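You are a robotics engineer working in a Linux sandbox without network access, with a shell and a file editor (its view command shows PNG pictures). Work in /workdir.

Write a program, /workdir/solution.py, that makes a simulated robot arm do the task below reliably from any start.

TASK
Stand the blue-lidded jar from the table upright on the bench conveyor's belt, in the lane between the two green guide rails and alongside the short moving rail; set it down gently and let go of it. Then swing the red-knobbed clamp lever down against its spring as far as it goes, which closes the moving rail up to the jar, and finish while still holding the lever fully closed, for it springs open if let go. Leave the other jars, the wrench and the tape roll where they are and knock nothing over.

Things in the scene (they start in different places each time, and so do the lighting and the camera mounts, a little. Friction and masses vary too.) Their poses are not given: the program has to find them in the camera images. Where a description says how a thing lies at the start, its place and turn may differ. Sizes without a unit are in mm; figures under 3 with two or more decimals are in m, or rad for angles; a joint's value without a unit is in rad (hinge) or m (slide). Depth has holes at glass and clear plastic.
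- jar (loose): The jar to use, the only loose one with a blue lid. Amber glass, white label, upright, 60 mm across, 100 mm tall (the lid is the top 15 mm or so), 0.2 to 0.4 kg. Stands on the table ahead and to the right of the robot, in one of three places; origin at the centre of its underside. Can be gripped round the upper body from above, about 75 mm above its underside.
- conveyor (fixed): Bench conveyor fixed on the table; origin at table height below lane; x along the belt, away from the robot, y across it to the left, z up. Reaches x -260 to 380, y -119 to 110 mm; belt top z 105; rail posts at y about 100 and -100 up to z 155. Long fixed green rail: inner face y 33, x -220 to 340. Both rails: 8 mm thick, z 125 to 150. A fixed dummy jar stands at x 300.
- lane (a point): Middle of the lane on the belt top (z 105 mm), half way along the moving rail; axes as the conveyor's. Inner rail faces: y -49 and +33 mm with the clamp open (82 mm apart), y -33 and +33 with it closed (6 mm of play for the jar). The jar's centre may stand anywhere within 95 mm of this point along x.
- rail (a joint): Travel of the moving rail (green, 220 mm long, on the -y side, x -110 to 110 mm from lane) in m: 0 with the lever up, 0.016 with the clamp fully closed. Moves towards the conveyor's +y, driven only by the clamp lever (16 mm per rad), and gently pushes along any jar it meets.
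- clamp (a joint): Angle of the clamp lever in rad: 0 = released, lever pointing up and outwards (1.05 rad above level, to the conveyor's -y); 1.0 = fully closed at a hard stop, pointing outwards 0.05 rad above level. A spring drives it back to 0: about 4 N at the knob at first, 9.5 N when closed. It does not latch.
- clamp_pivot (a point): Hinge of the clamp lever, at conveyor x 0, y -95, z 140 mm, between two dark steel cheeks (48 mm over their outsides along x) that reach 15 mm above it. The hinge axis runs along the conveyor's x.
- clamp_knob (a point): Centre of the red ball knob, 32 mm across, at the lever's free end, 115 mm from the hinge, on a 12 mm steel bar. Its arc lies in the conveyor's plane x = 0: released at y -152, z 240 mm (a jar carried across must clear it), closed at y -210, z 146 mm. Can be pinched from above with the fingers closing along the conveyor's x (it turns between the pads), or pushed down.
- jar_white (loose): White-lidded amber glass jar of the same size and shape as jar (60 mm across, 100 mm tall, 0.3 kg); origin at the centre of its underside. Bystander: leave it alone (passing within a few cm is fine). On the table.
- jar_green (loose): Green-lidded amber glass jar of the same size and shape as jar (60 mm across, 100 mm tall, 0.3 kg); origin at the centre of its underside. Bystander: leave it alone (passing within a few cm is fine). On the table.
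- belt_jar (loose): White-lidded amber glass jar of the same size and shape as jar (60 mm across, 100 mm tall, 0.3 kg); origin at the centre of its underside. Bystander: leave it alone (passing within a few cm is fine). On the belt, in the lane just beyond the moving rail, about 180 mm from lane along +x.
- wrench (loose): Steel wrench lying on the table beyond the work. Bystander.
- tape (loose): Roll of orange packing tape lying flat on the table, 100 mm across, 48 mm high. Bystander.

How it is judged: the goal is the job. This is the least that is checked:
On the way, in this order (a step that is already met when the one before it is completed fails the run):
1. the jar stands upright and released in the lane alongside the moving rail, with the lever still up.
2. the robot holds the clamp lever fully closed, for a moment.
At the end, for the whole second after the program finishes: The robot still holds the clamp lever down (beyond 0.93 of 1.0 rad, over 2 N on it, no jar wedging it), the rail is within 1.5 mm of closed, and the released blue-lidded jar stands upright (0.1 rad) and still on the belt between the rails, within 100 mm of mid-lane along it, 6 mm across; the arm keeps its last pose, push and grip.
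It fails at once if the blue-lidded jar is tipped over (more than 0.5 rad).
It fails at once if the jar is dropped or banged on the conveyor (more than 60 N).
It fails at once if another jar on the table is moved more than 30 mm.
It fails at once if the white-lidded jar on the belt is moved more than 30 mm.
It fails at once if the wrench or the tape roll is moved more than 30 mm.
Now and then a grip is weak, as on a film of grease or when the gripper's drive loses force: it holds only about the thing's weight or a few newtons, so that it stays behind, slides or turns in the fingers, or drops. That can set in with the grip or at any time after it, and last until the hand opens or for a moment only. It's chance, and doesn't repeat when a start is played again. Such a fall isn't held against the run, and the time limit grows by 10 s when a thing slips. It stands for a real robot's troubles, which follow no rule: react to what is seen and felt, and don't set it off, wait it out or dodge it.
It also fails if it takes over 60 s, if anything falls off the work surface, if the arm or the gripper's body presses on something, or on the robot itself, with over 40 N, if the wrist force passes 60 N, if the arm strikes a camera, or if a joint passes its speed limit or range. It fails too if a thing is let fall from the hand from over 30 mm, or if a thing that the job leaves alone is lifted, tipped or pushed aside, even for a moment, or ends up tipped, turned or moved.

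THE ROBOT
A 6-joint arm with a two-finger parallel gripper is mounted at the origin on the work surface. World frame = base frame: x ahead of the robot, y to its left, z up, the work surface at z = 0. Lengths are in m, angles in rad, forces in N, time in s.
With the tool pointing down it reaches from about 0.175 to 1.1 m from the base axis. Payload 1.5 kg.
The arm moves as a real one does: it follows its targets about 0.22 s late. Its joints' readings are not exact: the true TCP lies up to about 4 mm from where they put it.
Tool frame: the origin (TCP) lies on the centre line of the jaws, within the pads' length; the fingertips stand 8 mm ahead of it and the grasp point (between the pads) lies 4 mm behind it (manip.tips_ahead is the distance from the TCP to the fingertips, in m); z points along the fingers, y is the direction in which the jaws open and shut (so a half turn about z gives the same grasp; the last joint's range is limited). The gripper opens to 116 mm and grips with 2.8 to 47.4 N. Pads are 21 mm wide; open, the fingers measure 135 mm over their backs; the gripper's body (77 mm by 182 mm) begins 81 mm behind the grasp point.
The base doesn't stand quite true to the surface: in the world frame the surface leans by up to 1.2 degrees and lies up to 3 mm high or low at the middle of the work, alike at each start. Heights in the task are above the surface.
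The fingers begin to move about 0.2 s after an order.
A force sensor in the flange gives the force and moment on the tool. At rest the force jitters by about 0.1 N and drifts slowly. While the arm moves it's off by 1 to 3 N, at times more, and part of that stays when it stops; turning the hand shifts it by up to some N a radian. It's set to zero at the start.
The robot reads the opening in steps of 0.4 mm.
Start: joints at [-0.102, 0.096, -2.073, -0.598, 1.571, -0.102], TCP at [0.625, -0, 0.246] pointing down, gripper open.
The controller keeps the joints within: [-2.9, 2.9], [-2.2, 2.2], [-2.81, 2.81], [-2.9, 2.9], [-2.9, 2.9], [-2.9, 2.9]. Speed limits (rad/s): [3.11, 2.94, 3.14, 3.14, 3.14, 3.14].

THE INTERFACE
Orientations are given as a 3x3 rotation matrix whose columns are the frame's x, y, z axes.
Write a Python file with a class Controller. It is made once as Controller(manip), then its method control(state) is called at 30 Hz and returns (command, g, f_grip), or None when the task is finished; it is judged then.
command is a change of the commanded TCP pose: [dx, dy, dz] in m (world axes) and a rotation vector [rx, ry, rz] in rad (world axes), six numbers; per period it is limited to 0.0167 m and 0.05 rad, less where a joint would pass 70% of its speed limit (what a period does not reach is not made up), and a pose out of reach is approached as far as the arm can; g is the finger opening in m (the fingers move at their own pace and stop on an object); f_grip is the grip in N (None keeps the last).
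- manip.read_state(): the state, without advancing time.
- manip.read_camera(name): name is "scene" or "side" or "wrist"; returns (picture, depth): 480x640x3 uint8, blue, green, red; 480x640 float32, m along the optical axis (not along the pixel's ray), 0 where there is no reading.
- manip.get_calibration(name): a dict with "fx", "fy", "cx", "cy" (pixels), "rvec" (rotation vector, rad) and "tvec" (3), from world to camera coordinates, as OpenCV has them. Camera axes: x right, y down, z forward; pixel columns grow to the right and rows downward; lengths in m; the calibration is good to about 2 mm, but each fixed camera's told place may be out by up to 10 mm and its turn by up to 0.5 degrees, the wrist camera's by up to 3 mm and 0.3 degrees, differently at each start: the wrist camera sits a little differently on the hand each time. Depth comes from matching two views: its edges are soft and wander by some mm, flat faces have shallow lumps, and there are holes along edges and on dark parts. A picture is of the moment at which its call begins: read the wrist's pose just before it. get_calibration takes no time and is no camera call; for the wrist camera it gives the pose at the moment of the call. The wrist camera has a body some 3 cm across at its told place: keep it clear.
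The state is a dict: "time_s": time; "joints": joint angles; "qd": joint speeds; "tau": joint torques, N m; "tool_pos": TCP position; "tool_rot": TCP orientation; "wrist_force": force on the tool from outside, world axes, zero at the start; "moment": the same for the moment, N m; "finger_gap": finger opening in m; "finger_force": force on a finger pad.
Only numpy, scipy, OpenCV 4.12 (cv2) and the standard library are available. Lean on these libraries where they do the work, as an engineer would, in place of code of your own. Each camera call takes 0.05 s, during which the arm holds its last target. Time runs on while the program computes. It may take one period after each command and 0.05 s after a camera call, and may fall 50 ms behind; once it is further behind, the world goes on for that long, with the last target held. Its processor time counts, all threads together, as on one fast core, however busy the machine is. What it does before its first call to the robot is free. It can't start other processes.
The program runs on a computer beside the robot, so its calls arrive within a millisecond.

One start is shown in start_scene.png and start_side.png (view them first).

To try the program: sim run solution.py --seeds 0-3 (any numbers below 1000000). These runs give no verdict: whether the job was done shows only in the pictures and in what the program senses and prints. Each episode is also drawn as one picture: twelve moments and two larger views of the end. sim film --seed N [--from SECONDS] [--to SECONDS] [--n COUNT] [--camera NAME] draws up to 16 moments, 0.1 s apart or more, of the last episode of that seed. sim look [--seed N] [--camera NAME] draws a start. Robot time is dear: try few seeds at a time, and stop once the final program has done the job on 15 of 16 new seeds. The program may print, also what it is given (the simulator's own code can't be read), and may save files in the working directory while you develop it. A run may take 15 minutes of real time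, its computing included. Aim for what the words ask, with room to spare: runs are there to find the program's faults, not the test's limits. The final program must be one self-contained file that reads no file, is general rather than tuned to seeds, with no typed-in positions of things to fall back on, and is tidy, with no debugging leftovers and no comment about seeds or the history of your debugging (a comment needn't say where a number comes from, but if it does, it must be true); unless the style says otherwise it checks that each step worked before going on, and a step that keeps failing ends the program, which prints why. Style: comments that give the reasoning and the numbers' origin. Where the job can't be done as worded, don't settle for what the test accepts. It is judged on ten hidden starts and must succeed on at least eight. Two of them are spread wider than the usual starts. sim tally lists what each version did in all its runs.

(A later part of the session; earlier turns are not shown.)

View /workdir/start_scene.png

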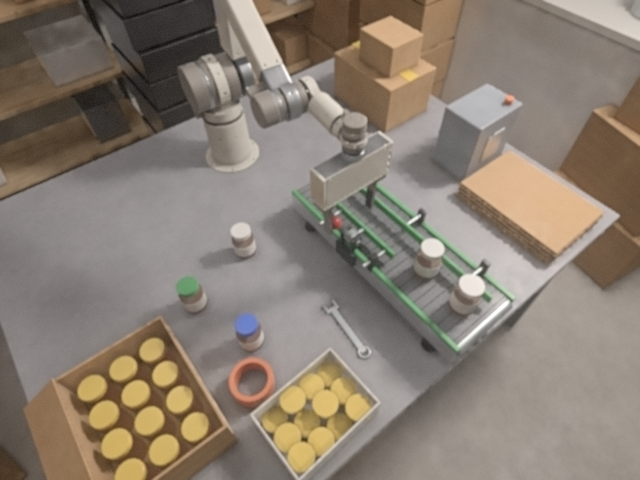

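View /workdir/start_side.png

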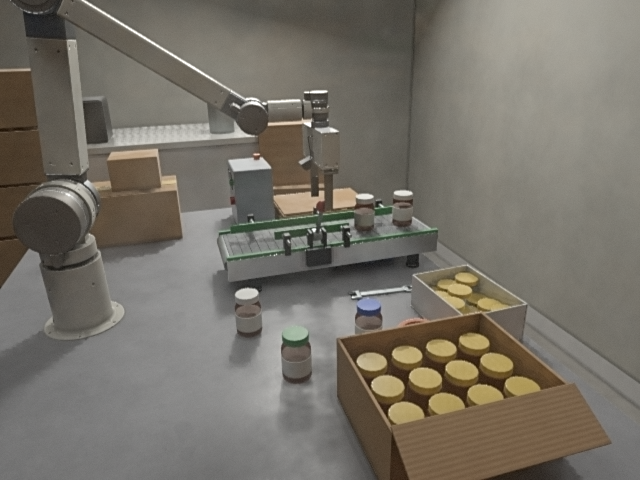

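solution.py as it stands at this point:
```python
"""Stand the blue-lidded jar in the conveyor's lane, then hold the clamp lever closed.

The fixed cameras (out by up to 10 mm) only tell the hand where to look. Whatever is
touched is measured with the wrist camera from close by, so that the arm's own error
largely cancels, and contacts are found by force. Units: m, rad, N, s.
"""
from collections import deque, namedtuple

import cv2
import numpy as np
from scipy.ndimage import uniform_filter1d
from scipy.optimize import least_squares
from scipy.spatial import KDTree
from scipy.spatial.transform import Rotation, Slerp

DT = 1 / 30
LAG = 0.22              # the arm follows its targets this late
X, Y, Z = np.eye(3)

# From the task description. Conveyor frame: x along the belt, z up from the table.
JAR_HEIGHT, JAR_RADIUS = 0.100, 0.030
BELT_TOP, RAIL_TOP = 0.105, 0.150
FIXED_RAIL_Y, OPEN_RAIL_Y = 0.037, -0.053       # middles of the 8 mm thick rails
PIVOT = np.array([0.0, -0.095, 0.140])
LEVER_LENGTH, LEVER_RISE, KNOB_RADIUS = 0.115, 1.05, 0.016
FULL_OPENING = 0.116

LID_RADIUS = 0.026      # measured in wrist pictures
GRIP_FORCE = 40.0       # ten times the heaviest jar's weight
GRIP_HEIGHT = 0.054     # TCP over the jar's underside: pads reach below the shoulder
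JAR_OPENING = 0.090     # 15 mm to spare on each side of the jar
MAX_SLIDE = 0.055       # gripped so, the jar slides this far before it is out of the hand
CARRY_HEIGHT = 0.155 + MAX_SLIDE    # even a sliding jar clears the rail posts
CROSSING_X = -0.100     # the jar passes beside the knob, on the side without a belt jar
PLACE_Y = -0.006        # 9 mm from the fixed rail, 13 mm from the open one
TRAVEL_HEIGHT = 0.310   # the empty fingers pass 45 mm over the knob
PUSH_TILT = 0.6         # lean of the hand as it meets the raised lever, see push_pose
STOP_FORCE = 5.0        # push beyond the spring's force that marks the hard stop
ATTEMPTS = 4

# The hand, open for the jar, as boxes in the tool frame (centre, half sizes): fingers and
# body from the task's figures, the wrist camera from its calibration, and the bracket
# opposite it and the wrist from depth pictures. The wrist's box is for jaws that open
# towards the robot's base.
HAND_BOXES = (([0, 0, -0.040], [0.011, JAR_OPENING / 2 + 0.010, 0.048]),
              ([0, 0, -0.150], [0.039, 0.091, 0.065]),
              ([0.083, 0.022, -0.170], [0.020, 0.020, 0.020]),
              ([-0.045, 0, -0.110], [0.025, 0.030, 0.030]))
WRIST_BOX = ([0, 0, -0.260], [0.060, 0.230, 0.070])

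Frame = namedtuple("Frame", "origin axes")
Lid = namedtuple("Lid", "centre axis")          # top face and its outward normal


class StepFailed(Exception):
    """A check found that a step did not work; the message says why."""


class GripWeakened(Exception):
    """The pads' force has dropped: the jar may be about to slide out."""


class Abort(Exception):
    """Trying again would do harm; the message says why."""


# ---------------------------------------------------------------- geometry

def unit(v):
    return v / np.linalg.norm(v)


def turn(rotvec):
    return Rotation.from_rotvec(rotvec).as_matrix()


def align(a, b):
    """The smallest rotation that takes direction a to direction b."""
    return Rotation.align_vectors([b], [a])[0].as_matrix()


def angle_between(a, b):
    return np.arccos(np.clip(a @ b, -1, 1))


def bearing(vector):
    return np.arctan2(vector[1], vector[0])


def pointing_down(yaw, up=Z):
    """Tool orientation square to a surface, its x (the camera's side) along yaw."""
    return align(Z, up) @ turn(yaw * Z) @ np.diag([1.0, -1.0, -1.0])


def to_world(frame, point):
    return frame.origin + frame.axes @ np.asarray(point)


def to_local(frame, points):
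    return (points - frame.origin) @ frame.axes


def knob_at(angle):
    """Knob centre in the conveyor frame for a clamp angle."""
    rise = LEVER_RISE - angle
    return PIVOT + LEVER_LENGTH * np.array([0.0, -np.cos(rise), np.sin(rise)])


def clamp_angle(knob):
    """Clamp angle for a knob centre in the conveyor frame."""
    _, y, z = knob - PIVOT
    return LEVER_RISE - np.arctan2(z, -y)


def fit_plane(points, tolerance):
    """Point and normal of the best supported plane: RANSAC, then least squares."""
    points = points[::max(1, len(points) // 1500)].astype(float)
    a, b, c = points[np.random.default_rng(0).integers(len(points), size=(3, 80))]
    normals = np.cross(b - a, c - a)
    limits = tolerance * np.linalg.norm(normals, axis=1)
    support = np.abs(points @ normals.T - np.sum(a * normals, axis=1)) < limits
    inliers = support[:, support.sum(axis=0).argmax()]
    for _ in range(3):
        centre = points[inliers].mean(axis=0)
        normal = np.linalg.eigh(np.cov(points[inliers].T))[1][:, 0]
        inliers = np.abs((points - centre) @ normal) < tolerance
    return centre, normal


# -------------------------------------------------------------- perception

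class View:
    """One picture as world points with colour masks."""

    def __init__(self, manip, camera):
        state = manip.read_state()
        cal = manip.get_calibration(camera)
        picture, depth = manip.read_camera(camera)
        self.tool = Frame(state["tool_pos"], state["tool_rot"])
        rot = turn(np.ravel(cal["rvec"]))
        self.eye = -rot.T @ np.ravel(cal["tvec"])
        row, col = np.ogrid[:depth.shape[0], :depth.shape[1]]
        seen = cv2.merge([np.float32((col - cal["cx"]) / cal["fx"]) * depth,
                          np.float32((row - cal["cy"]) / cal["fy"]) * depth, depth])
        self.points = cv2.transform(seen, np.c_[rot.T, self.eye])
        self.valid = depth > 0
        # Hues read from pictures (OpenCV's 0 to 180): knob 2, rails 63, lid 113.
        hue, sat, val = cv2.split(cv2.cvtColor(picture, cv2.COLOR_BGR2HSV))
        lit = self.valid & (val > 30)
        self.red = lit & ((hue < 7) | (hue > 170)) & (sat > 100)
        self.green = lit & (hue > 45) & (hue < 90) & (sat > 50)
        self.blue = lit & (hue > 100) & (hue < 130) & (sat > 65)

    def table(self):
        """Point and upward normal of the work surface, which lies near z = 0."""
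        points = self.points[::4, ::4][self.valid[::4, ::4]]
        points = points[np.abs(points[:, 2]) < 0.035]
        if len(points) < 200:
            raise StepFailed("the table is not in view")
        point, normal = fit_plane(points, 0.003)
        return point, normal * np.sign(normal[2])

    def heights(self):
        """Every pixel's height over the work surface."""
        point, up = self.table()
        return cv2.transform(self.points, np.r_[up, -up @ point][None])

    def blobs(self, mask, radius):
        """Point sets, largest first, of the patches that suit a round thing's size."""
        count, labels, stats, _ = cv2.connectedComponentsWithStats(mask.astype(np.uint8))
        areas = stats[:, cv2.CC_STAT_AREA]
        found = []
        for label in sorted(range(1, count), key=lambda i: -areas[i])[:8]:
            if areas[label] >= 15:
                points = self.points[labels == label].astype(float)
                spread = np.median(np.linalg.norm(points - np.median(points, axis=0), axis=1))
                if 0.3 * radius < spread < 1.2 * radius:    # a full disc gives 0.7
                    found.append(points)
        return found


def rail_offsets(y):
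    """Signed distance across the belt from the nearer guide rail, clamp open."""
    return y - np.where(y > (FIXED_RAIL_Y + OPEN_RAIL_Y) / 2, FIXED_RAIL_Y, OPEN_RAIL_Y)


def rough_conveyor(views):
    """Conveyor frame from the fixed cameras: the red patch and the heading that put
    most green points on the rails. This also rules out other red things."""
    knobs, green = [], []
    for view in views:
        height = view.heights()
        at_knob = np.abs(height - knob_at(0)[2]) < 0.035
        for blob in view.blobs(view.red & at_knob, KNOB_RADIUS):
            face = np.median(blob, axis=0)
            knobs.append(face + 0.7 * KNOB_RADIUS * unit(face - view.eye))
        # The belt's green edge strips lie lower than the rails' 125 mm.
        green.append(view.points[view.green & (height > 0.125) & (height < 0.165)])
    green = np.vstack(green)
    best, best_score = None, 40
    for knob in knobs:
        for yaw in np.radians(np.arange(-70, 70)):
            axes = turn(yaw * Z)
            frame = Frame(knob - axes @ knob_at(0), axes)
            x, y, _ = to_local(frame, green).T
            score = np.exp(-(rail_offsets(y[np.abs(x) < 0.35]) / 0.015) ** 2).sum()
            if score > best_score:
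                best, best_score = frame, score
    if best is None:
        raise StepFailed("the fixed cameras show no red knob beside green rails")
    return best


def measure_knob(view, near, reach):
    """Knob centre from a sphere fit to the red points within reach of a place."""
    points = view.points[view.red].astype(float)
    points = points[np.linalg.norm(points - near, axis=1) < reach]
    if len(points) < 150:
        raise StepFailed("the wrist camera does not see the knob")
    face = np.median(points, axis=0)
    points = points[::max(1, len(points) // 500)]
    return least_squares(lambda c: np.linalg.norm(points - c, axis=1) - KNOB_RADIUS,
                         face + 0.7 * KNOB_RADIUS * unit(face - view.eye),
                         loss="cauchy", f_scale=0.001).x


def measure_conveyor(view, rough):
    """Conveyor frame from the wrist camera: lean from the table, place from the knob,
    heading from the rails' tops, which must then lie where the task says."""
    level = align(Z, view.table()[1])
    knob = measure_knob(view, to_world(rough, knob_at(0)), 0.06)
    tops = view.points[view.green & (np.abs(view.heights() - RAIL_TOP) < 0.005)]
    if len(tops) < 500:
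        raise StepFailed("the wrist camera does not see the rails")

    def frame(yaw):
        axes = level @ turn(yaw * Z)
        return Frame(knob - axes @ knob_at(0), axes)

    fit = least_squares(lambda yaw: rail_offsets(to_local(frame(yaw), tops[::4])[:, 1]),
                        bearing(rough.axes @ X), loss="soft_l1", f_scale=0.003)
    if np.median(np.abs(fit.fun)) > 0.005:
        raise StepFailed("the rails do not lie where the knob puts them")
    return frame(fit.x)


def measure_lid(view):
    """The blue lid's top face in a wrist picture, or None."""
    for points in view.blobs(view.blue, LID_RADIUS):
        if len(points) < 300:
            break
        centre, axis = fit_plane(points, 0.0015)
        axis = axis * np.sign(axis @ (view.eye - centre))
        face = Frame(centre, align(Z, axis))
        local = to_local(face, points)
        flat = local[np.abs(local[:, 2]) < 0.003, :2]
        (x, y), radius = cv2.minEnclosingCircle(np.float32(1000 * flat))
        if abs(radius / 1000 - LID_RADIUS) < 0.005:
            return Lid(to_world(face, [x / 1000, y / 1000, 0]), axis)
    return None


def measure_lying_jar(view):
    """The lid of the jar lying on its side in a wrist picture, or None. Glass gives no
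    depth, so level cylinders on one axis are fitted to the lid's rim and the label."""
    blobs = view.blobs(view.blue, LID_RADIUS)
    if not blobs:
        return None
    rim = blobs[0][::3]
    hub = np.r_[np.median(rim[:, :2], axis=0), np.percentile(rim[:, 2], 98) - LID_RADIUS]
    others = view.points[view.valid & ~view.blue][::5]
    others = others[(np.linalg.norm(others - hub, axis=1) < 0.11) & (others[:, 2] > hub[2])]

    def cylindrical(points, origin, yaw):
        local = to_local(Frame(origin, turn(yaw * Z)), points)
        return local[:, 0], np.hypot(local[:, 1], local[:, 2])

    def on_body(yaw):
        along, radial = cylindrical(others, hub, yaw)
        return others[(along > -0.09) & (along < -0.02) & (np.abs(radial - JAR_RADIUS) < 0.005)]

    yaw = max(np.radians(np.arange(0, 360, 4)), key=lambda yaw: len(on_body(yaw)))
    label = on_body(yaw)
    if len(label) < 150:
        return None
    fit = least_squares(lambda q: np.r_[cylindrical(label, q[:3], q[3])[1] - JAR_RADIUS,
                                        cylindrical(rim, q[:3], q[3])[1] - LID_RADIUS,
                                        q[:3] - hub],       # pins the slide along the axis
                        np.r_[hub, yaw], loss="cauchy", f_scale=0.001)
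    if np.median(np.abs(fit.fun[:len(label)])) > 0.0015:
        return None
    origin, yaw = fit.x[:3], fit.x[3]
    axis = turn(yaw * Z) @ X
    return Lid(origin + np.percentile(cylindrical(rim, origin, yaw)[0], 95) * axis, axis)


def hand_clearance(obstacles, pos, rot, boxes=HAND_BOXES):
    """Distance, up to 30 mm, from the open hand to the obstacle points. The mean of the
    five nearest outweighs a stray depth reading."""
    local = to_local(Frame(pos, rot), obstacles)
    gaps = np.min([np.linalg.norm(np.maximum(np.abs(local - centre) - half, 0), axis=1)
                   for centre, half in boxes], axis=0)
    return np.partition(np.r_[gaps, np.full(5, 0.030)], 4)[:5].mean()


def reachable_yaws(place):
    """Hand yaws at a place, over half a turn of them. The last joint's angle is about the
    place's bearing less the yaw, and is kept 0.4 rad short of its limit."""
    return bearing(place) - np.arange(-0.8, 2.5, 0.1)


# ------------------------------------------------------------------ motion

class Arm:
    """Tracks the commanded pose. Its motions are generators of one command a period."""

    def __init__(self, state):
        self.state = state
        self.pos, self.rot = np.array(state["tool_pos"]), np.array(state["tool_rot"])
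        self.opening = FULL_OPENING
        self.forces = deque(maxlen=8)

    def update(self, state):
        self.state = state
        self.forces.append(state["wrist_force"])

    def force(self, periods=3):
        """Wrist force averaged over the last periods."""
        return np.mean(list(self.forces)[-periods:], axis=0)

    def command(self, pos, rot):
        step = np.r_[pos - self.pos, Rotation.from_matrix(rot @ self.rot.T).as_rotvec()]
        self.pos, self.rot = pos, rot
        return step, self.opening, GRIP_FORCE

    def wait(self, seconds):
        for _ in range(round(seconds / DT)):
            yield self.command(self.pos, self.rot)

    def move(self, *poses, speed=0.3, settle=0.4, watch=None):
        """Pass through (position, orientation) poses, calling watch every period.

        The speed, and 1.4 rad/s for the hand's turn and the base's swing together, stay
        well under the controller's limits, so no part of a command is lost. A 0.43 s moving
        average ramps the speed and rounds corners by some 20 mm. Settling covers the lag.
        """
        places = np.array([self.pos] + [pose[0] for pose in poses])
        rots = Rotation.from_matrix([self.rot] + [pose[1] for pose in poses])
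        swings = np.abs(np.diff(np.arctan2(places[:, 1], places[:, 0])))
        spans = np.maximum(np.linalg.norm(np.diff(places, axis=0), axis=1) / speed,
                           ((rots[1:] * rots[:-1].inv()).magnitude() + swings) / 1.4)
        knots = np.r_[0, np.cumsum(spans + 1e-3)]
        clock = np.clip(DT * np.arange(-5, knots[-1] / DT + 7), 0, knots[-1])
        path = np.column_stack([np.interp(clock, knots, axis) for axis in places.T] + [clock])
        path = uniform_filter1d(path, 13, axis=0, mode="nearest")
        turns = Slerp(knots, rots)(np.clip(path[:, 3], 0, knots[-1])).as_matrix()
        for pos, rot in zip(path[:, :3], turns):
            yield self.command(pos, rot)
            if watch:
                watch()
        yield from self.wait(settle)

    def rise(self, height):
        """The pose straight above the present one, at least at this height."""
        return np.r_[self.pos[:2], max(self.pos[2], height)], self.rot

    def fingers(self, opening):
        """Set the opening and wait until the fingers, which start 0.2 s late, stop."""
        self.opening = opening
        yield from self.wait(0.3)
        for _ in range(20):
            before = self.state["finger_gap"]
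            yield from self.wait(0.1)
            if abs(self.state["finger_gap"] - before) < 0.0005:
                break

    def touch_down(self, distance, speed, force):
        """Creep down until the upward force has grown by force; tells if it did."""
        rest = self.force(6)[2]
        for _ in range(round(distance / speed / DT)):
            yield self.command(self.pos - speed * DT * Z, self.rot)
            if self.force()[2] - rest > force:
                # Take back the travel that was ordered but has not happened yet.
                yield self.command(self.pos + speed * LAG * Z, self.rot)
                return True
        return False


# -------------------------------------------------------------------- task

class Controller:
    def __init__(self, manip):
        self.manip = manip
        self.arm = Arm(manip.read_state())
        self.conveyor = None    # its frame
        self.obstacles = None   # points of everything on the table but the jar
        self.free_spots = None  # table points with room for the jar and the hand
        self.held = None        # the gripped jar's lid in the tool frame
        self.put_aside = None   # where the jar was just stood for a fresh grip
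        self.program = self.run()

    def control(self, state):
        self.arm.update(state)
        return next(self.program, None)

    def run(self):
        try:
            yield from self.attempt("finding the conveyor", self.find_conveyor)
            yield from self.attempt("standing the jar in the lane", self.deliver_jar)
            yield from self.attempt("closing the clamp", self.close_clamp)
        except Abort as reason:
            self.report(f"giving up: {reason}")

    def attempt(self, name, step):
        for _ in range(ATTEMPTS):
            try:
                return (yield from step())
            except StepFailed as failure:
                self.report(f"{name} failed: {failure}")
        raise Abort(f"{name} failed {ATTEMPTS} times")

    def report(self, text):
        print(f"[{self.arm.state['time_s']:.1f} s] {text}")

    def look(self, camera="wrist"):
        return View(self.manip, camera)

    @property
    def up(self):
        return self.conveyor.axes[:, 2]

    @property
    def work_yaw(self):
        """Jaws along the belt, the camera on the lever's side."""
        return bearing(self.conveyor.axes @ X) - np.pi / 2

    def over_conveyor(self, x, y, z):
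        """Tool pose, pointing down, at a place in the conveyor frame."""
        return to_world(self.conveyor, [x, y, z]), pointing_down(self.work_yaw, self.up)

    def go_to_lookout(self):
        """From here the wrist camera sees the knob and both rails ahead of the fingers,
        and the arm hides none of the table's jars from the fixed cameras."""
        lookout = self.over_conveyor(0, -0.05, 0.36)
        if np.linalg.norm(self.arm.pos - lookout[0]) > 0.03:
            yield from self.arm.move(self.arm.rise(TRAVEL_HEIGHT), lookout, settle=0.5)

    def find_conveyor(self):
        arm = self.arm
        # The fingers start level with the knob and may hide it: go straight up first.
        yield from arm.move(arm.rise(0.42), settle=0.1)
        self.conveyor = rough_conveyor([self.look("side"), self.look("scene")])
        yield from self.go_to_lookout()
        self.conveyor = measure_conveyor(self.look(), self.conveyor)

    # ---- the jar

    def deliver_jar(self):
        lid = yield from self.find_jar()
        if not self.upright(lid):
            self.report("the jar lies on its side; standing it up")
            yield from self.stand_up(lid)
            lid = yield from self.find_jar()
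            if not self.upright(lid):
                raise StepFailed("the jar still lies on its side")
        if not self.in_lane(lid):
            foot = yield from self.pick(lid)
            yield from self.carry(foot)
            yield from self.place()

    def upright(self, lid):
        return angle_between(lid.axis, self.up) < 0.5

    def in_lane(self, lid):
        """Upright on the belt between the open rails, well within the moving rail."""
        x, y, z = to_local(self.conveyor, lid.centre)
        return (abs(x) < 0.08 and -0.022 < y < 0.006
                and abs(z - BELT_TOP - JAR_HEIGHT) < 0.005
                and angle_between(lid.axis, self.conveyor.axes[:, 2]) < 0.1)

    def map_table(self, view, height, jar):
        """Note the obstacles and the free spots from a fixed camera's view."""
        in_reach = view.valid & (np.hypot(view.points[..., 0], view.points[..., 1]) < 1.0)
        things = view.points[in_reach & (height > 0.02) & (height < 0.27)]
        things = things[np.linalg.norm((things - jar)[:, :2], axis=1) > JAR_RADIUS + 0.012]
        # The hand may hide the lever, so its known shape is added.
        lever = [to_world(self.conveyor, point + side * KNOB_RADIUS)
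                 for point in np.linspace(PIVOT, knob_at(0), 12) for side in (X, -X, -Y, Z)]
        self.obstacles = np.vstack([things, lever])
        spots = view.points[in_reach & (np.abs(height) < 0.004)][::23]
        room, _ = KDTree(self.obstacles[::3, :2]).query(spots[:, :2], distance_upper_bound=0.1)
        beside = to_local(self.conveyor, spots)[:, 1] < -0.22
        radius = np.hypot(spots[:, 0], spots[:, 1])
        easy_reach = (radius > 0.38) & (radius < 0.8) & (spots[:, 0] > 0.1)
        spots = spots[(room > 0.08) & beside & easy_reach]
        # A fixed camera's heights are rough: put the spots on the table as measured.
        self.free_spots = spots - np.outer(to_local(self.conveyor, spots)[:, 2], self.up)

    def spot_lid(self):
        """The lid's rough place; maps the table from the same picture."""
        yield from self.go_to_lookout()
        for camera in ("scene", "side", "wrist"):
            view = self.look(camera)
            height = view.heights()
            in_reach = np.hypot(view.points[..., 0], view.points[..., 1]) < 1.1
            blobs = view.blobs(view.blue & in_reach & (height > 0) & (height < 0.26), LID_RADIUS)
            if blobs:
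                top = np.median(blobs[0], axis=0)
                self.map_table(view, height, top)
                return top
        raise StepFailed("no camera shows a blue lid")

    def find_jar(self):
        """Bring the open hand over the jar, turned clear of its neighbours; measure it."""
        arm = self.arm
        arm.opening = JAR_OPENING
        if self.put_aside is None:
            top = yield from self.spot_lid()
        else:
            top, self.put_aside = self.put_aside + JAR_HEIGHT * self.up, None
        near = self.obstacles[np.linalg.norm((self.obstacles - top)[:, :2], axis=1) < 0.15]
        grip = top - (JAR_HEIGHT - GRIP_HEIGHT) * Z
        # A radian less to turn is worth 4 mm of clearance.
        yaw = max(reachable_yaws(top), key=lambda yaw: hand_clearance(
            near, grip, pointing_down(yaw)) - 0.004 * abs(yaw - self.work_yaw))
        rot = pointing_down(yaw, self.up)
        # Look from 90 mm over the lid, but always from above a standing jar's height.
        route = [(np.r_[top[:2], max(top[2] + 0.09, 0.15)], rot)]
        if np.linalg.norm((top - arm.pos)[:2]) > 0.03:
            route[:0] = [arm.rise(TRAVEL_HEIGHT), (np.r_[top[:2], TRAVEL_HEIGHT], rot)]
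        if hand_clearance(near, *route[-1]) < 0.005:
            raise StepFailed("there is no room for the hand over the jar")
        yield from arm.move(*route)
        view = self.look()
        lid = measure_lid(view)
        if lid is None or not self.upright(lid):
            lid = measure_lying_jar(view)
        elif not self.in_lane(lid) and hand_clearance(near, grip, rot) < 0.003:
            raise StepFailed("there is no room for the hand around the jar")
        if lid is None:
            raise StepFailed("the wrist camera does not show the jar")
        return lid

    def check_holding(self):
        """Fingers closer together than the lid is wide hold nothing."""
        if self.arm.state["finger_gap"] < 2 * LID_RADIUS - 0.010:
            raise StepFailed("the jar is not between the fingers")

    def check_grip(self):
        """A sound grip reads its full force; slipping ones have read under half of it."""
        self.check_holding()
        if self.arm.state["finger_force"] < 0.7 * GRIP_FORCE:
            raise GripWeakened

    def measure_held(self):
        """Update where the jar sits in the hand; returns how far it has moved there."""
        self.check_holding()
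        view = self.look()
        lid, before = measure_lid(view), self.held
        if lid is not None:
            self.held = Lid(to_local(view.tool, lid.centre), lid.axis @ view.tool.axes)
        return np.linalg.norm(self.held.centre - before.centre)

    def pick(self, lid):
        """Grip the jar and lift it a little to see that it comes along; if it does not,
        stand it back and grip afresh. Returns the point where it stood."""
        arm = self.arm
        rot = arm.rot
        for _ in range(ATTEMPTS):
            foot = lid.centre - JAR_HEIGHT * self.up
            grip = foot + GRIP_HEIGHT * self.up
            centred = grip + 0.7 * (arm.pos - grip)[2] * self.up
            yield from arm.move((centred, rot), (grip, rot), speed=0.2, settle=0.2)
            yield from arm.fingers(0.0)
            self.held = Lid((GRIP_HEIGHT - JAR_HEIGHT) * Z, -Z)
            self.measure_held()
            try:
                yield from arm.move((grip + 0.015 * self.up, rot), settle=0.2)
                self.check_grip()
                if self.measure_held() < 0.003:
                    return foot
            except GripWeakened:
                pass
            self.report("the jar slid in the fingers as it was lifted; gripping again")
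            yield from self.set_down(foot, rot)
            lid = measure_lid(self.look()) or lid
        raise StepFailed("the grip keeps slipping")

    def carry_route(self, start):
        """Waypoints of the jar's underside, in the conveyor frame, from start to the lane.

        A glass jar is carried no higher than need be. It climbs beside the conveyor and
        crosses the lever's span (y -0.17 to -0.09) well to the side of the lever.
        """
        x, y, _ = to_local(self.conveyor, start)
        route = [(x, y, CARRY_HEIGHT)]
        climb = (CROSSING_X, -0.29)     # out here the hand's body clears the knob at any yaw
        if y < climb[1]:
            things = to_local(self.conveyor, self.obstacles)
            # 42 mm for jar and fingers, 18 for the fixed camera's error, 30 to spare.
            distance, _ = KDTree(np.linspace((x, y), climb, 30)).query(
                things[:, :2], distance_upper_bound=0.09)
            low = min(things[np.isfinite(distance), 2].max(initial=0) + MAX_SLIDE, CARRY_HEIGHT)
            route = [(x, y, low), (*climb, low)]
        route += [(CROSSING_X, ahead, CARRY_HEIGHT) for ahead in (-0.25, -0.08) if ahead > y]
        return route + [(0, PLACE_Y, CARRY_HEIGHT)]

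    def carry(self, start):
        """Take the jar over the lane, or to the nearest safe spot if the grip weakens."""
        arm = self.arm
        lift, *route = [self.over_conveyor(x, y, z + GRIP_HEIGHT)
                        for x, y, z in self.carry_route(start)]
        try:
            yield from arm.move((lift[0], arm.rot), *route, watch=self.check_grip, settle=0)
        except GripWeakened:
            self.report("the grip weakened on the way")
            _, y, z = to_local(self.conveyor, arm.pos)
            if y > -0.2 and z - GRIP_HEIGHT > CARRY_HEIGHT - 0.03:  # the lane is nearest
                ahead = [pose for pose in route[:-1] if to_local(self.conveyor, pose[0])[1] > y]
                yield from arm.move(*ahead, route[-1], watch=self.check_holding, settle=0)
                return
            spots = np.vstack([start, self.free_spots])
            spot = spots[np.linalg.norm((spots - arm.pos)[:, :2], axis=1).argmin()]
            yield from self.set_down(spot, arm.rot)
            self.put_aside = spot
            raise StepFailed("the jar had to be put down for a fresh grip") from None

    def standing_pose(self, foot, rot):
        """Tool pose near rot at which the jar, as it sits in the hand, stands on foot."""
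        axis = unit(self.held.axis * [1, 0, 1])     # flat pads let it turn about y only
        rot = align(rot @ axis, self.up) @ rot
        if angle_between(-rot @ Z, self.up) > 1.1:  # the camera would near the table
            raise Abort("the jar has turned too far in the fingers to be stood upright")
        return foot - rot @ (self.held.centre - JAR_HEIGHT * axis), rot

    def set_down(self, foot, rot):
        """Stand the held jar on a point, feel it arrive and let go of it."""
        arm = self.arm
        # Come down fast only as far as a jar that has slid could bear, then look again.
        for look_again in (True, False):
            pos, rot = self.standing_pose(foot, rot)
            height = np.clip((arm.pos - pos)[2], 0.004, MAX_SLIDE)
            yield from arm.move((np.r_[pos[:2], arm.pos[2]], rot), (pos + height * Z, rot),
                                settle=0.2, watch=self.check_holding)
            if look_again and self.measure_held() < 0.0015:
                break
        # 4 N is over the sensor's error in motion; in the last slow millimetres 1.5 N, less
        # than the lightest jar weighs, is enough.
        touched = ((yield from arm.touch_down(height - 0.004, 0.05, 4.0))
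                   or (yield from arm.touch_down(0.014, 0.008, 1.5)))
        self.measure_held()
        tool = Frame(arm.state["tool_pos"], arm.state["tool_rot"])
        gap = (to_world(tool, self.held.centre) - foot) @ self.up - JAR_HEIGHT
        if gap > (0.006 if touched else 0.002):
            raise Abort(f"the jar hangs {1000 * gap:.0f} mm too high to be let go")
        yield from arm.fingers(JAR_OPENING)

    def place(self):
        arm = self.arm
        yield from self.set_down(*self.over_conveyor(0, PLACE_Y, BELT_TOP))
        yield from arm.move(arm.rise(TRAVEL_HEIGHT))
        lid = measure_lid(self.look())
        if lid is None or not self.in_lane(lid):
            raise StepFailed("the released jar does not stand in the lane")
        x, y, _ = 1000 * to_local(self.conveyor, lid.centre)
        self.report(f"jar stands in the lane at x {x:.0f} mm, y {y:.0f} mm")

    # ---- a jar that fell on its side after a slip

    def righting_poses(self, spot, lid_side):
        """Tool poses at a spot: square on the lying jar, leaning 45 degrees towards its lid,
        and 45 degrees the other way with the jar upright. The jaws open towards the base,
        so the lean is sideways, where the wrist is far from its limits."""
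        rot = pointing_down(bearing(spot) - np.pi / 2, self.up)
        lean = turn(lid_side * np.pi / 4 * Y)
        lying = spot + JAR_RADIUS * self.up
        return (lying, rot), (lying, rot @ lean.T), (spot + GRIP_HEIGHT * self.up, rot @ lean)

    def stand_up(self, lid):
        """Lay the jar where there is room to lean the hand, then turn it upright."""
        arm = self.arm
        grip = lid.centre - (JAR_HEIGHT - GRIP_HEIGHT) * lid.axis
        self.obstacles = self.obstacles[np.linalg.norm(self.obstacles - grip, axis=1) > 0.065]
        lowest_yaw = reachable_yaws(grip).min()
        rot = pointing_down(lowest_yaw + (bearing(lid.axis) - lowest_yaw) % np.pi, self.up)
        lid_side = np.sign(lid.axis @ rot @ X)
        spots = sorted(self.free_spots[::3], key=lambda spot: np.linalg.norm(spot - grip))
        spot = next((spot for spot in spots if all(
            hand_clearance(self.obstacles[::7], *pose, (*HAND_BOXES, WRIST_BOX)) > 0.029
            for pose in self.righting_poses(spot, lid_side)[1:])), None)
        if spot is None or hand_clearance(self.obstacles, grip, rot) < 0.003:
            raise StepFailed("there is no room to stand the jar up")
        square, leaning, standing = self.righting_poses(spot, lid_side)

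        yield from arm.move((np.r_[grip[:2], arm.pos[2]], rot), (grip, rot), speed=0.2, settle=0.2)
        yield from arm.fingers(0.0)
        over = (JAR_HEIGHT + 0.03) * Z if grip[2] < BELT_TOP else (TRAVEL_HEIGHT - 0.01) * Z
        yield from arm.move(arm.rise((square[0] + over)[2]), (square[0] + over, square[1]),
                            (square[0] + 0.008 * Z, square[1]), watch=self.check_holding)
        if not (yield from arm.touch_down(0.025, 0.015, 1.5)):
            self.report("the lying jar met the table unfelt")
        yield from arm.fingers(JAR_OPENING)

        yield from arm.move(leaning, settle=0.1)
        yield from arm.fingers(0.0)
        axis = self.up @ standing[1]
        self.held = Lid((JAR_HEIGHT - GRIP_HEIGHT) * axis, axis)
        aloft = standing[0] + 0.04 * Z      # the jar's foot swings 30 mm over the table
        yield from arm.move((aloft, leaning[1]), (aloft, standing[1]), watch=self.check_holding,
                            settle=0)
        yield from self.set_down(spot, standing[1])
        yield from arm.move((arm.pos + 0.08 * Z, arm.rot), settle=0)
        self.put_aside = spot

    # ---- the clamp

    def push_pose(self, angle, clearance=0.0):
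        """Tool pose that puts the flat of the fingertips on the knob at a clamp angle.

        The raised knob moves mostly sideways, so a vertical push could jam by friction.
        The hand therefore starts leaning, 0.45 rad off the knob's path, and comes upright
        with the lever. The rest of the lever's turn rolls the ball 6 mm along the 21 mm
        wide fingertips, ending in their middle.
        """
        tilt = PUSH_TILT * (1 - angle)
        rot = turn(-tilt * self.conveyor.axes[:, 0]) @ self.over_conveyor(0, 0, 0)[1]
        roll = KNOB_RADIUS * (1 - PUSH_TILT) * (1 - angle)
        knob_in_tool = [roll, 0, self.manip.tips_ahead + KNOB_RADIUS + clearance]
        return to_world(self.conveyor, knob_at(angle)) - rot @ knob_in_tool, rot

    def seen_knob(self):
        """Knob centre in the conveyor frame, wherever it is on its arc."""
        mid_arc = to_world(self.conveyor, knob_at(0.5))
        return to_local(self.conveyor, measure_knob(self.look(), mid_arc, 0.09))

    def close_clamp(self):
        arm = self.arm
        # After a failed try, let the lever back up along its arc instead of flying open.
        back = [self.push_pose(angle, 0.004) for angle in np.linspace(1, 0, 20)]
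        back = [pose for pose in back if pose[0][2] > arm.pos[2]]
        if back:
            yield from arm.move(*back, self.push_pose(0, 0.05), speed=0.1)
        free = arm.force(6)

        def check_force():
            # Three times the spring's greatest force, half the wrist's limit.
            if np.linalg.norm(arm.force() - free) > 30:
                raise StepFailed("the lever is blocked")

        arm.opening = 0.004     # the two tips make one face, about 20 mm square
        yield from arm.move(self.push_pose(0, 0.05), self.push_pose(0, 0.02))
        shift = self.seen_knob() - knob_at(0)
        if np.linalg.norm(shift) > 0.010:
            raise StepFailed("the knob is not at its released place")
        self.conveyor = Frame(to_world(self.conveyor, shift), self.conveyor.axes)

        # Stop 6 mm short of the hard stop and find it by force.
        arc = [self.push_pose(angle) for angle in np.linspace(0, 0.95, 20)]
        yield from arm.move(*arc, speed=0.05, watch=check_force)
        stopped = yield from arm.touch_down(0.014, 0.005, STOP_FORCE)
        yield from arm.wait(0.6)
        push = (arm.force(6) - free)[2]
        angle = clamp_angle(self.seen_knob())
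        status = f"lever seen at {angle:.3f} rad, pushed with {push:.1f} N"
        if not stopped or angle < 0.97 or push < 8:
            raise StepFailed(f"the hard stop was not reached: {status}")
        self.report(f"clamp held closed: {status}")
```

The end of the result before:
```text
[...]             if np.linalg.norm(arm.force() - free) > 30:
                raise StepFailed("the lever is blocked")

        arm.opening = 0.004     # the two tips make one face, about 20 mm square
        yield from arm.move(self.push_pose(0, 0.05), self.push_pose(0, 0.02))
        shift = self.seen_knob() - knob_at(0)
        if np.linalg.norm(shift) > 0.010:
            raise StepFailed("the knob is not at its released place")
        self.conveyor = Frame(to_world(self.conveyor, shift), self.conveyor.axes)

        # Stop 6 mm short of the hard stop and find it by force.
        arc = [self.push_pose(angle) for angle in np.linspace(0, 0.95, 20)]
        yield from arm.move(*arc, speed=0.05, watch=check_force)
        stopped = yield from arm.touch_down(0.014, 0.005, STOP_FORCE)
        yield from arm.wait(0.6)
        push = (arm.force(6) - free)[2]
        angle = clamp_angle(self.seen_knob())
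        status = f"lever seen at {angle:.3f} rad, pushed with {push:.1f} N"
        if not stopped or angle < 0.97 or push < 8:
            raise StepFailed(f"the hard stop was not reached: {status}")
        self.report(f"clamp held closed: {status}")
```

```bash
cd /workdir; python3 - <<'E'
s=open('solution.py').read()
def between(a,b,new):
    global s
    i=s.index(a); j=s.index(b,i); s=s[:i]+new+s[j:]
def rep(a,b):
    global s
    assert a in s,a; s=s.replace(a,b)
between("CROSSING_X =","PLACE_Y =","CROSSING_X = 0.095      # jar and fingers pass about 40 mm to the side of the knob\n")
rep('''        climb = (CROSSING_X, -0.29)     # out here''','''        # The side without the belt jar, unless the arm would have to fold up tightly there.
        cramped = np.linalg.norm(to_world(self.conveyor, [-CROSSING_X, -0.29, 0])) < 0.34
        crossing = CROSSING_X if cramped else -CROSSING_X
        climb = (crossing, -0.29)       # out here''')
rep("[(CROSSING_X, ahead","[(crossing, ahead")
between("        # 4 N is over","    def place(",'''        for _ in range(ATTEMPTS):
            # 4 N is over the sensor's usual error in motion; in the last slow millimetres
            # 1.5 N, less than the lightest jar weighs, is enough.
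            touched = ((yield from arm.touch_down(height - 0.004, 0.05, 4.0))
                       or (yield from arm.touch_down(0.014, 0.008, 1.5)))
            # Let go only if the camera, good to a millimetre or two, agrees.
            self.measure_held()
            tool = Frame(arm.state["tool_pos"], arm.state["tool_rot"])
            gap = (to_world(tool, self.held.centre) - foot) @ self.up - JAR_HEIGHT
            if gap < (0.005 if touched else 0.002):
                yield from arm.fingers(JAR_OPENING)
                return
            height = gap + 0.005
            yield from arm.move((np.r_[arm.pos[:2], tool.origin[2] + 0.005], rot))
        raise Abort(f"the jar stays {1000 * gap:.0f} mm too high to be let go")

''')
between("        if not (yield from arm.touch_down(0.025","        yield from arm.fingers(JAR","        # This ends 17 mm past the table's level, so the jar is down even if it slid unfelt.\n        yield from arm.touch_down(0.025, 0.015, 1.5)\n")
rep("        over = (JAR","        # Pass over the other jars, or over the knob if the jar lay on the conveyor.\n        over = (JAR")
rep("            blobs = view.blobs(view.blue & in_reach & (height > 0) & (height < 0.26), LID_RADIUS)","            on_bench = (height > 0.004) & (height < 0.26)\n            blobs = view.blobs(view.blue & in_reach & on_bench, LID_RADIUS)")
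rep("lid.axis, self.conveyor.axes[:, 2])","lid.axis, self.up)")
rep("does not show the jar","shows the jar neither upright nor lying")
rep("        if not stopped or angle","        # 0.03 rad is 3.5 mm at the knob: the wrist camera's error.\n        if not stopped or angle")
open('solution.py','w').write(s)
E
sim run solution.py --seeds 100-107
```

```text
seed 100: ran (27.23 s)
  peaks (forces smoothed over 0.04 s; joint_speed as a share of its limit): {'wrist_N': 21.34, 'joint_speed': 0.48}
  printed:
    [18.3 s] jar stands in the lane at x -1 mm, y -5 mm
    [25.9 s] clamp held closed: lever seen at 0.988 rad, pushed with 18.3 N
seed 101: ran (25.37 s)
  peaks (forces smoothed over 0.04 s; joint_speed as a share of its limit): {'wrist_N': 23.05, 'joint_speed': 0.45}
  printed:
    [16.2 s] jar stands in the lane at x 1 mm, y -6 mm
    [24.0 s] clamp held closed: lever seen at 0.992 rad, pushed with 18.7 N
seed 102: ran (25.33 s)
  peaks (forces smoothed over 0.04 s; joint_speed as a share of its limit): {'wrist_N': 18.7, 'joint_speed': 0.44}
  printed:
    [16.6 s] jar stands in the lane at x 1 mm, y -6 mm
    [24.0 s] clamp held closed: lever seen at 1.007 rad, pushed with 15.5 N
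seed 103: ran (24.57 s)
  peaks (forces smoothed over 0.04 s; joint_speed as a share of its limit): {'wrist_N': 19.66, 'joint_speed': 0.44}
  printed:
    [15.6 s] jar stands in the lane at x 1 mm, y -6 mm
    [23.2 s] clamp held closed: lever seen at 0.987 rad, pushed with 17.2 N
seed 104: ran (26.5 s)
  peaks (forces smoothed over 0.04 s; joint_speed as a share of its limit): {'wrist_N': 21.47, 'joint_speed': 0.45}
  printed:
    [17.6 s] jar stands in the lane at x -1 mm, y -5 mm
    [25.1 s] clamp held closed: lever seen at 0.990 rad, pushed with 18.8 N
seed 105: ran (25.97 s)
  peaks (forces smoothed over 0.04 s; joint_speed as a share of its limit): {'wrist_N': 20.08, 'joint_speed': 0.45}
  printed:
    [16.6 s] jar stands in the lane at x 1 mm, y -6 mm
    [24.6 s] clamp held closed: lever seen at 0.994 rad, pushed with 17.5 N
seed 106: ran (25.7 s)
  peaks (forces smoothed over 0.04 s; joint_speed as a share of its limit): {'wrist_N': 21.25, 'joint_speed': 0.45}
  printed:
    [16.4 s] jar stands in the lane at x 3 mm, y -7 mm
    [24.4 s] clamp held closed: lever seen at 0.997 rad, pushed with 17.9 N
seed 107: ran (25.4 s)
  peaks (forces smoothed over 0.04 s; joint_speed as a share of its limit): {'wrist_N': 20.6, 'joint_speed': 0.46}
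  printed:
    [16.6 s] jar stands in the lane at x 2 mm, y -6 mm
    [24.1 s] clamp held closed: lever seen at 1.002 rad, pushed with 17.6 N
seed 100 drawn, picture: /workdir/pics/film_32_100.png
seed 101 drawn, picture: /workdir/pics/film_32_101.png
seed 102 drawn, picture: /workdir/pics/film_32_102.png
seed 103 drawn, picture: /workdir/pics/film_32_103.png
seed 104 drawn, picture: /workdir/pics/film_32_104.png
seed 105 drawn, picture: /workdir/pics/film_32_105.png
seed 106 drawn, picture: /workdir/pics/film_32_106.png
seed 107 drawn, picture: /workdir/pics/film_32_107.png
8 run
```

```bash
cd /workdir; sim run solution.py --seeds 108-115 | grep -v drawn; python3 - <<'E'
import cv2,numpy as np,glob
t=[]
for s in range(100,116):
    im=cv2.imread(glob.glob('pics/film_*_%d.png'%s)[0]); a=im[:225,:300]; b=im[450:675,900:1200]
    t.append(np.hstack([b,cv2.convertScaleAbs(cv2.absdiff(a,b),alpha=3)]))
t=[cv2.resize(np.hstack([x[40:210,50:260],x[40:210,350:560]]),None,fx=1.18,fy=1.18) for x in t]
cv2.imwrite('d/m.png',np.vstack([np.hstack(t[i:i+4]) for i in range(0,16,4)]))
E
sim film --seed 104 --from 9 --to 26 --n 16 --camera side
```

View /workdir/d/m.png

```text
seed 108: ran (26.13 s)
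  peaks (forces smoothed over 0.04 s; joint_speed as a share of its limit): {'wrist_N': 19.12, 'joint_speed': 0.45}
  printed:
    [17.6 s] jar stands in the lane at x 1 mm, y -6 mm
    [24.8 s] clamp held closed: lever seen at 0.995 rad, pushed with 17.3 N
seed 109: ran (27.0 s)
  peaks (forces smoothed over 0.04 s; joint_speed as a share of its limit): {'wrist_N': 20.11, 'joint_speed': 0.46}
  printed:
    [17.8 s] jar stands in the lane at x 0 mm, y -6 mm
    [25.6 s] clamp held closed: lever seen at 0.999 rad, pushed with 17.9 N
seed 110: ran (26.27 s)
  peaks (forces smoothed over 0.04 s; joint_speed as a share of its limit): {'wrist_N': 23.01, 'joint_speed': 0.45}
  printed:
    [17.1 s] jar stands in the lane at x -1 mm, y -6 mm
    [24.9 s] clamp held closed: lever seen at 0.987 rad, pushed with 18.6 N
seed 111: ran (26.23 s)
  peaks (forces smoothed over 0.04 s; joint_speed as a share of its limit): {'wrist_N': 21.59, 'joint_speed': 0.44}
  printed:
    [17.2 s] jar stands in the lane at x 2 mm, y -6 mm
    [24.9 s] clamp held closed: lever seen at 1.000 rad, pushed with 17.7 N
seed 112: ran (26.27 s)
  peaks (forces smoothed over 0.04 s; joint_speed as a share of its limit): {'wrist_N': 18.88, 'joint_speed': 0.46}
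  printed:
    [17.1 s] jar stands in the lane at x 1 mm, y -6 mm
    [24.9 s] clamp held closed: lever seen at 0.991 rad, pushed with 16.6 N
seed 113: ran (31.5 s)
  peaks (forces smoothed over 0.04 s; joint_speed as a share of its limit): {'wrist_N': 19.83, 'joint_speed': 0.45}
  printed:
    [9.7 s] the jar slid in the fingers as it was lifted; gripping again
    [22.2 s] jar stands in the lane at x 0 mm, y -6 mm
    [30.1 s] clamp held closed: lever seen at 1.003 rad, pushed with 16.5 N
seed 114: ran (26.07 s)
  peaks (forces smoothed over 0.04 s; joint_speed as a share of its limit): {'wrist_N': 18.13, 'joint_speed': 0.45}
  printed:
    [17.6 s] jar stands in the lane at x -0 mm, y -6 mm
    [24.7 s] clamp held closed: lever seen at 0.993 rad, pushed with 17.1 N
seed 115: ran (25.4 s)
  peaks (forces smoothed over 0.04 s; joint_speed as a share of its limit): {'wrist_N': 18.74, 'joint_speed': 0.45}
  printed:
    [16.9 s] jar stands in the lane at x -0 mm, y -6 mm
    [24.1 s] clamp held closed: lever seen at 1.013 rad, pushed with 16.1 N
8 run
picture: /workdir/pics/part_2_104.png
```

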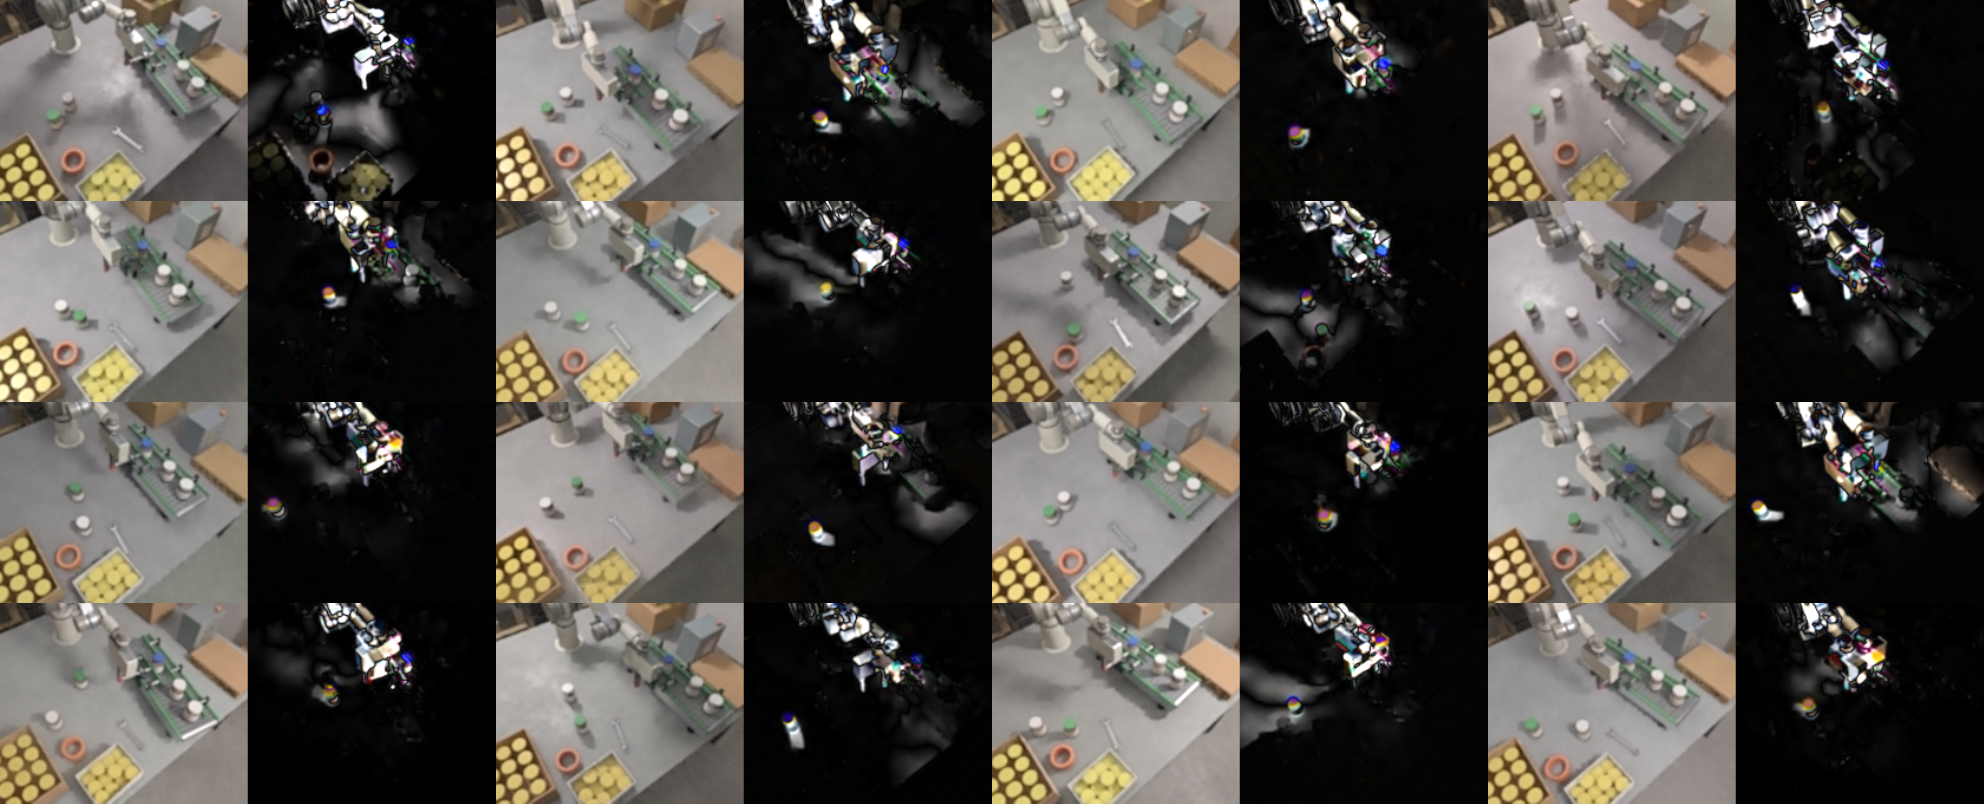

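View /workdir/pics/part_2_104.png

```bash
cd /workdir; sim tally; grep -nE "DEV|seed|open\(|pickle" solution.py; wc -l solution.py; mkdir -p dev_files; mv probe.py dev.py devi.py devtail.py inject.py lg.py t.py t2.py u.py d dev_files/
```

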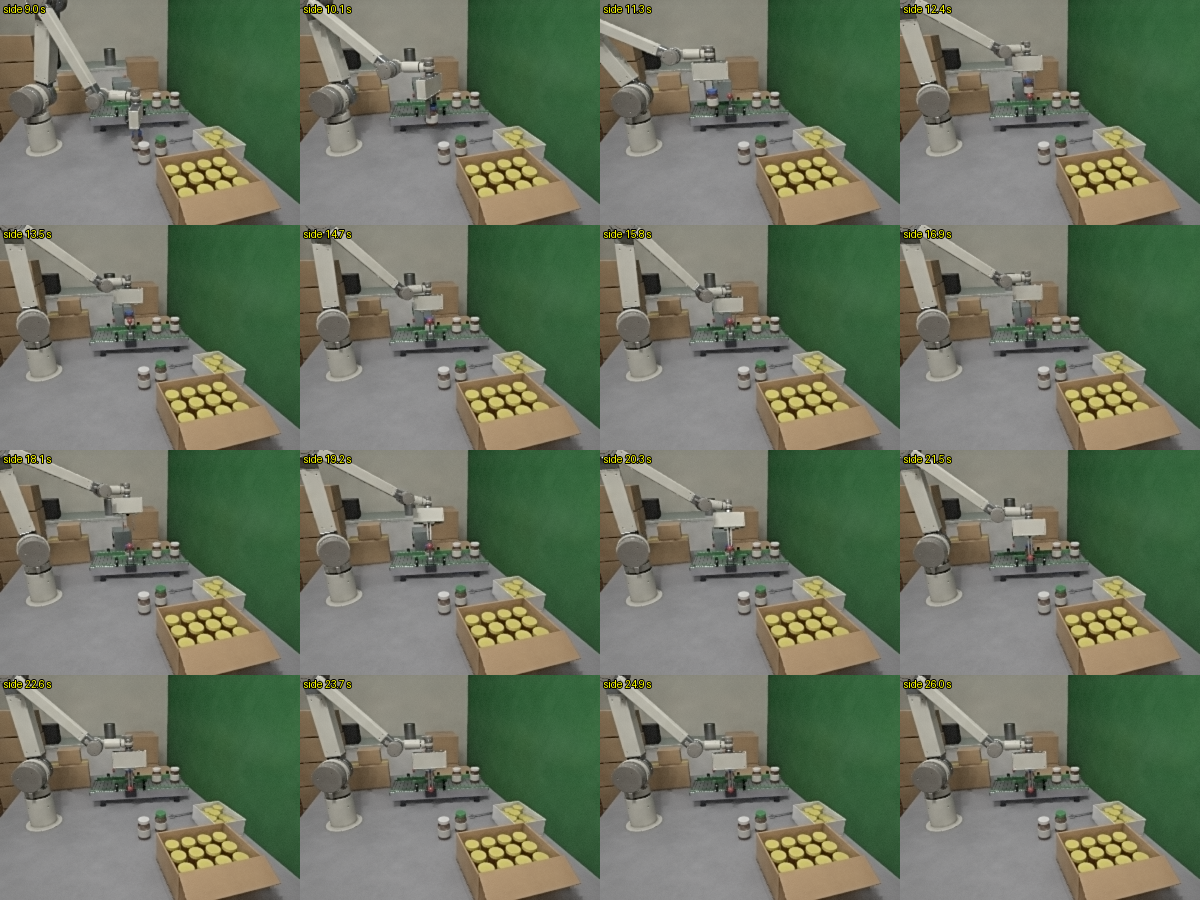

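```text
version 1, probe.py: 1 runs, on seeds 0; peak wrist force 0 N, highest fall 0 mm, largest shift of a thing to be left alone 0 mm
version 2, probe.py: 3 runs, on seeds 1-3; peak wrist force 1 N, highest fall 0 mm, largest shift of a thing to be left alone 0 mm
version 3, dev.py: 2 runs, on seeds 0-1; peak wrist force 28 N, highest fall 0 mm, largest shift of a thing to be left alone 0 mm
version 4, dev.py: 7 runs, on seeds 2-8; peak wrist force 25 N, highest fall 0 mm, largest shift of a thing to be left alone 0 mm
version 5, devi.py: 4 runs, on seeds 9-12; peak wrist force 22 N, highest fall 178 mm, largest shift of a thing to be left alone 0 mm
version 6, devi.py: 4 runs, on seeds 11-14; peak wrist force 23 N, highest fall 319 mm, largest shift of a thing to be left alone 3 mm
version 7, devi.py: 3 runs, on seeds 13-15; peak wrist force 26 N, highest fall 111 mm, largest shift of a thing to be left alone 0 mm
version 8, solution.py as it stands: 16 runs, on seeds 100-115; peak wrist force 23 N, highest fall 0 mm, largest shift of a thing to be left alone 0 mm
778 solution.py
```

```bash
cd /workdir; grep -oE "^\s*(def|class) \w+" solution.py | sort | uniq -d; sed -n 1,62p solution.py; grep -nE "^(def|class) " solution.py
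```

```text
    def __init__
"""Stand the blue-lidded jar in the conveyor's lane, then hold the clamp lever closed.

The fixed cameras (out by up to 10 mm) only tell the hand where to look. Whatever is
touched is measured with the wrist camera from close by, so that the arm's own error
largely cancels, and contacts are found by force. Units: m, rad, N, s.
"""
from collections import deque, namedtuple

import cv2
import numpy as np
from scipy.ndimage import uniform_filter1d
from scipy.optimize import least_squares
from scipy.spatial import KDTree
from scipy.spatial.transform import Rotation, Slerp

DT = 1 / 30
LAG = 0.22              # the arm follows its targets this late
X, Y, Z = np.eye(3)

# From the task description. Conveyor frame: x along the belt, z up from the table.
JAR_HEIGHT, JAR_RADIUS = 0.100, 0.030
BELT_TOP, RAIL_TOP = 0.105, 0.150
FIXED_RAIL_Y, OPEN_RAIL_Y = 0.037, -0.053       # middles of the 8 mm thick rails
PIVOT = np.array([0.0, -0.095, 0.140])
LEVER_LENGTH, LEVER_RISE, KNOB_RADIUS = 0.115, 1.05, 0.016
FULL_OPENING = 0.116

LID_RADIUS = 0.026      # measured in wrist pictures
GRIP_FORCE = 40.0       # ten times the heaviest jar's weight
GRIP_HEIGHT = 0.054     # TCP over the jar's underside: pads reach below the shoulder
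JAR_OPENING = 0.090     # 15 mm to spare on each side of the jar
MAX_SLIDE = 0.055       # gripped so, the jar slides this far before it is out of the hand
CARRY_HEIGHT = 0.155 + MAX_SLIDE    # even a sliding jar clears the rail posts
CROSSING_X = 0.095      # jar and fingers pass about 40 mm to the side of the knob
PLACE_Y = -0.006        # 9 mm from the fixed rail, 13 mm from the open one
TRAVEL_HEIGHT = 0.310   # the empty fingers pass 45 mm over the knob
PUSH_TILT = 0.6         # lean of the hand as it meets the raised lever, see push_pose
STOP_FORCE = 5.0        # push beyond the spring's force that marks the hard stop
ATTEMPTS = 4

# The hand, open for the jar, as boxes in the tool frame (centre, half sizes): fingers and
# body from the task's figures, the wrist camera from its calibration, and the bracket
# opposite it and the wrist from depth pictures. The wrist's box is for jaws that open
# towards the robot's base.
HAND_BOXES = (([0, 0, -0.040], [0.011, JAR_OPENING / 2 + 0.010, 0.048]),
              ([0, 0, -0.150], [0.039, 0.091, 0.065]),
              ([0.083, 0.022, -0.170], [0.020, 0.020, 0.020]),
              ([-0.045, 0, -0.110], [0.025, 0.030, 0.030]))
WRIST_BOX = ([0, 0, -0.260], [0.060, 0.230, 0.070])

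Frame = namedtuple("Frame", "origin axes")
Lid = namedtuple("Lid", "centre axis")          # top face and its outward normal


class StepFailed(Exception):
    """A check found that a step did not work; the message says why."""


class GripWeakened(Exception):
    """The pads' force has dropped: the jar may be about to slide out."""


55:class StepFailed(Exception):
59:class GripWeakened(Exception):
63:class Abort(Exception):
69:def unit(v):
73:def turn(rotvec):
77:def align(a, b):
82:def angle_between(a, b):
86:def bearing(vector):
90:def pointing_down(yaw, up=Z):
95:def to_world(frame, point):
99:def to_local(frame, points):
103:def knob_at(angle):
109:def clamp_angle(knob):
115:def fit_plane(points, tolerance):
132:class View:
182:def rail_offsets(y):
187:def rough_conveyor(views):
214:def measure_knob(view, near, reach):
227:def measure_conveyor(view, rough):
247:def measure_lid(view):
263:def measure_lying_jar(view):
297:def hand_clearance(obstacles, pos, rot, boxes=HAND_BOXES):
306:def reachable_yaws(place):
314:class Arm:
391:class Controller:
```

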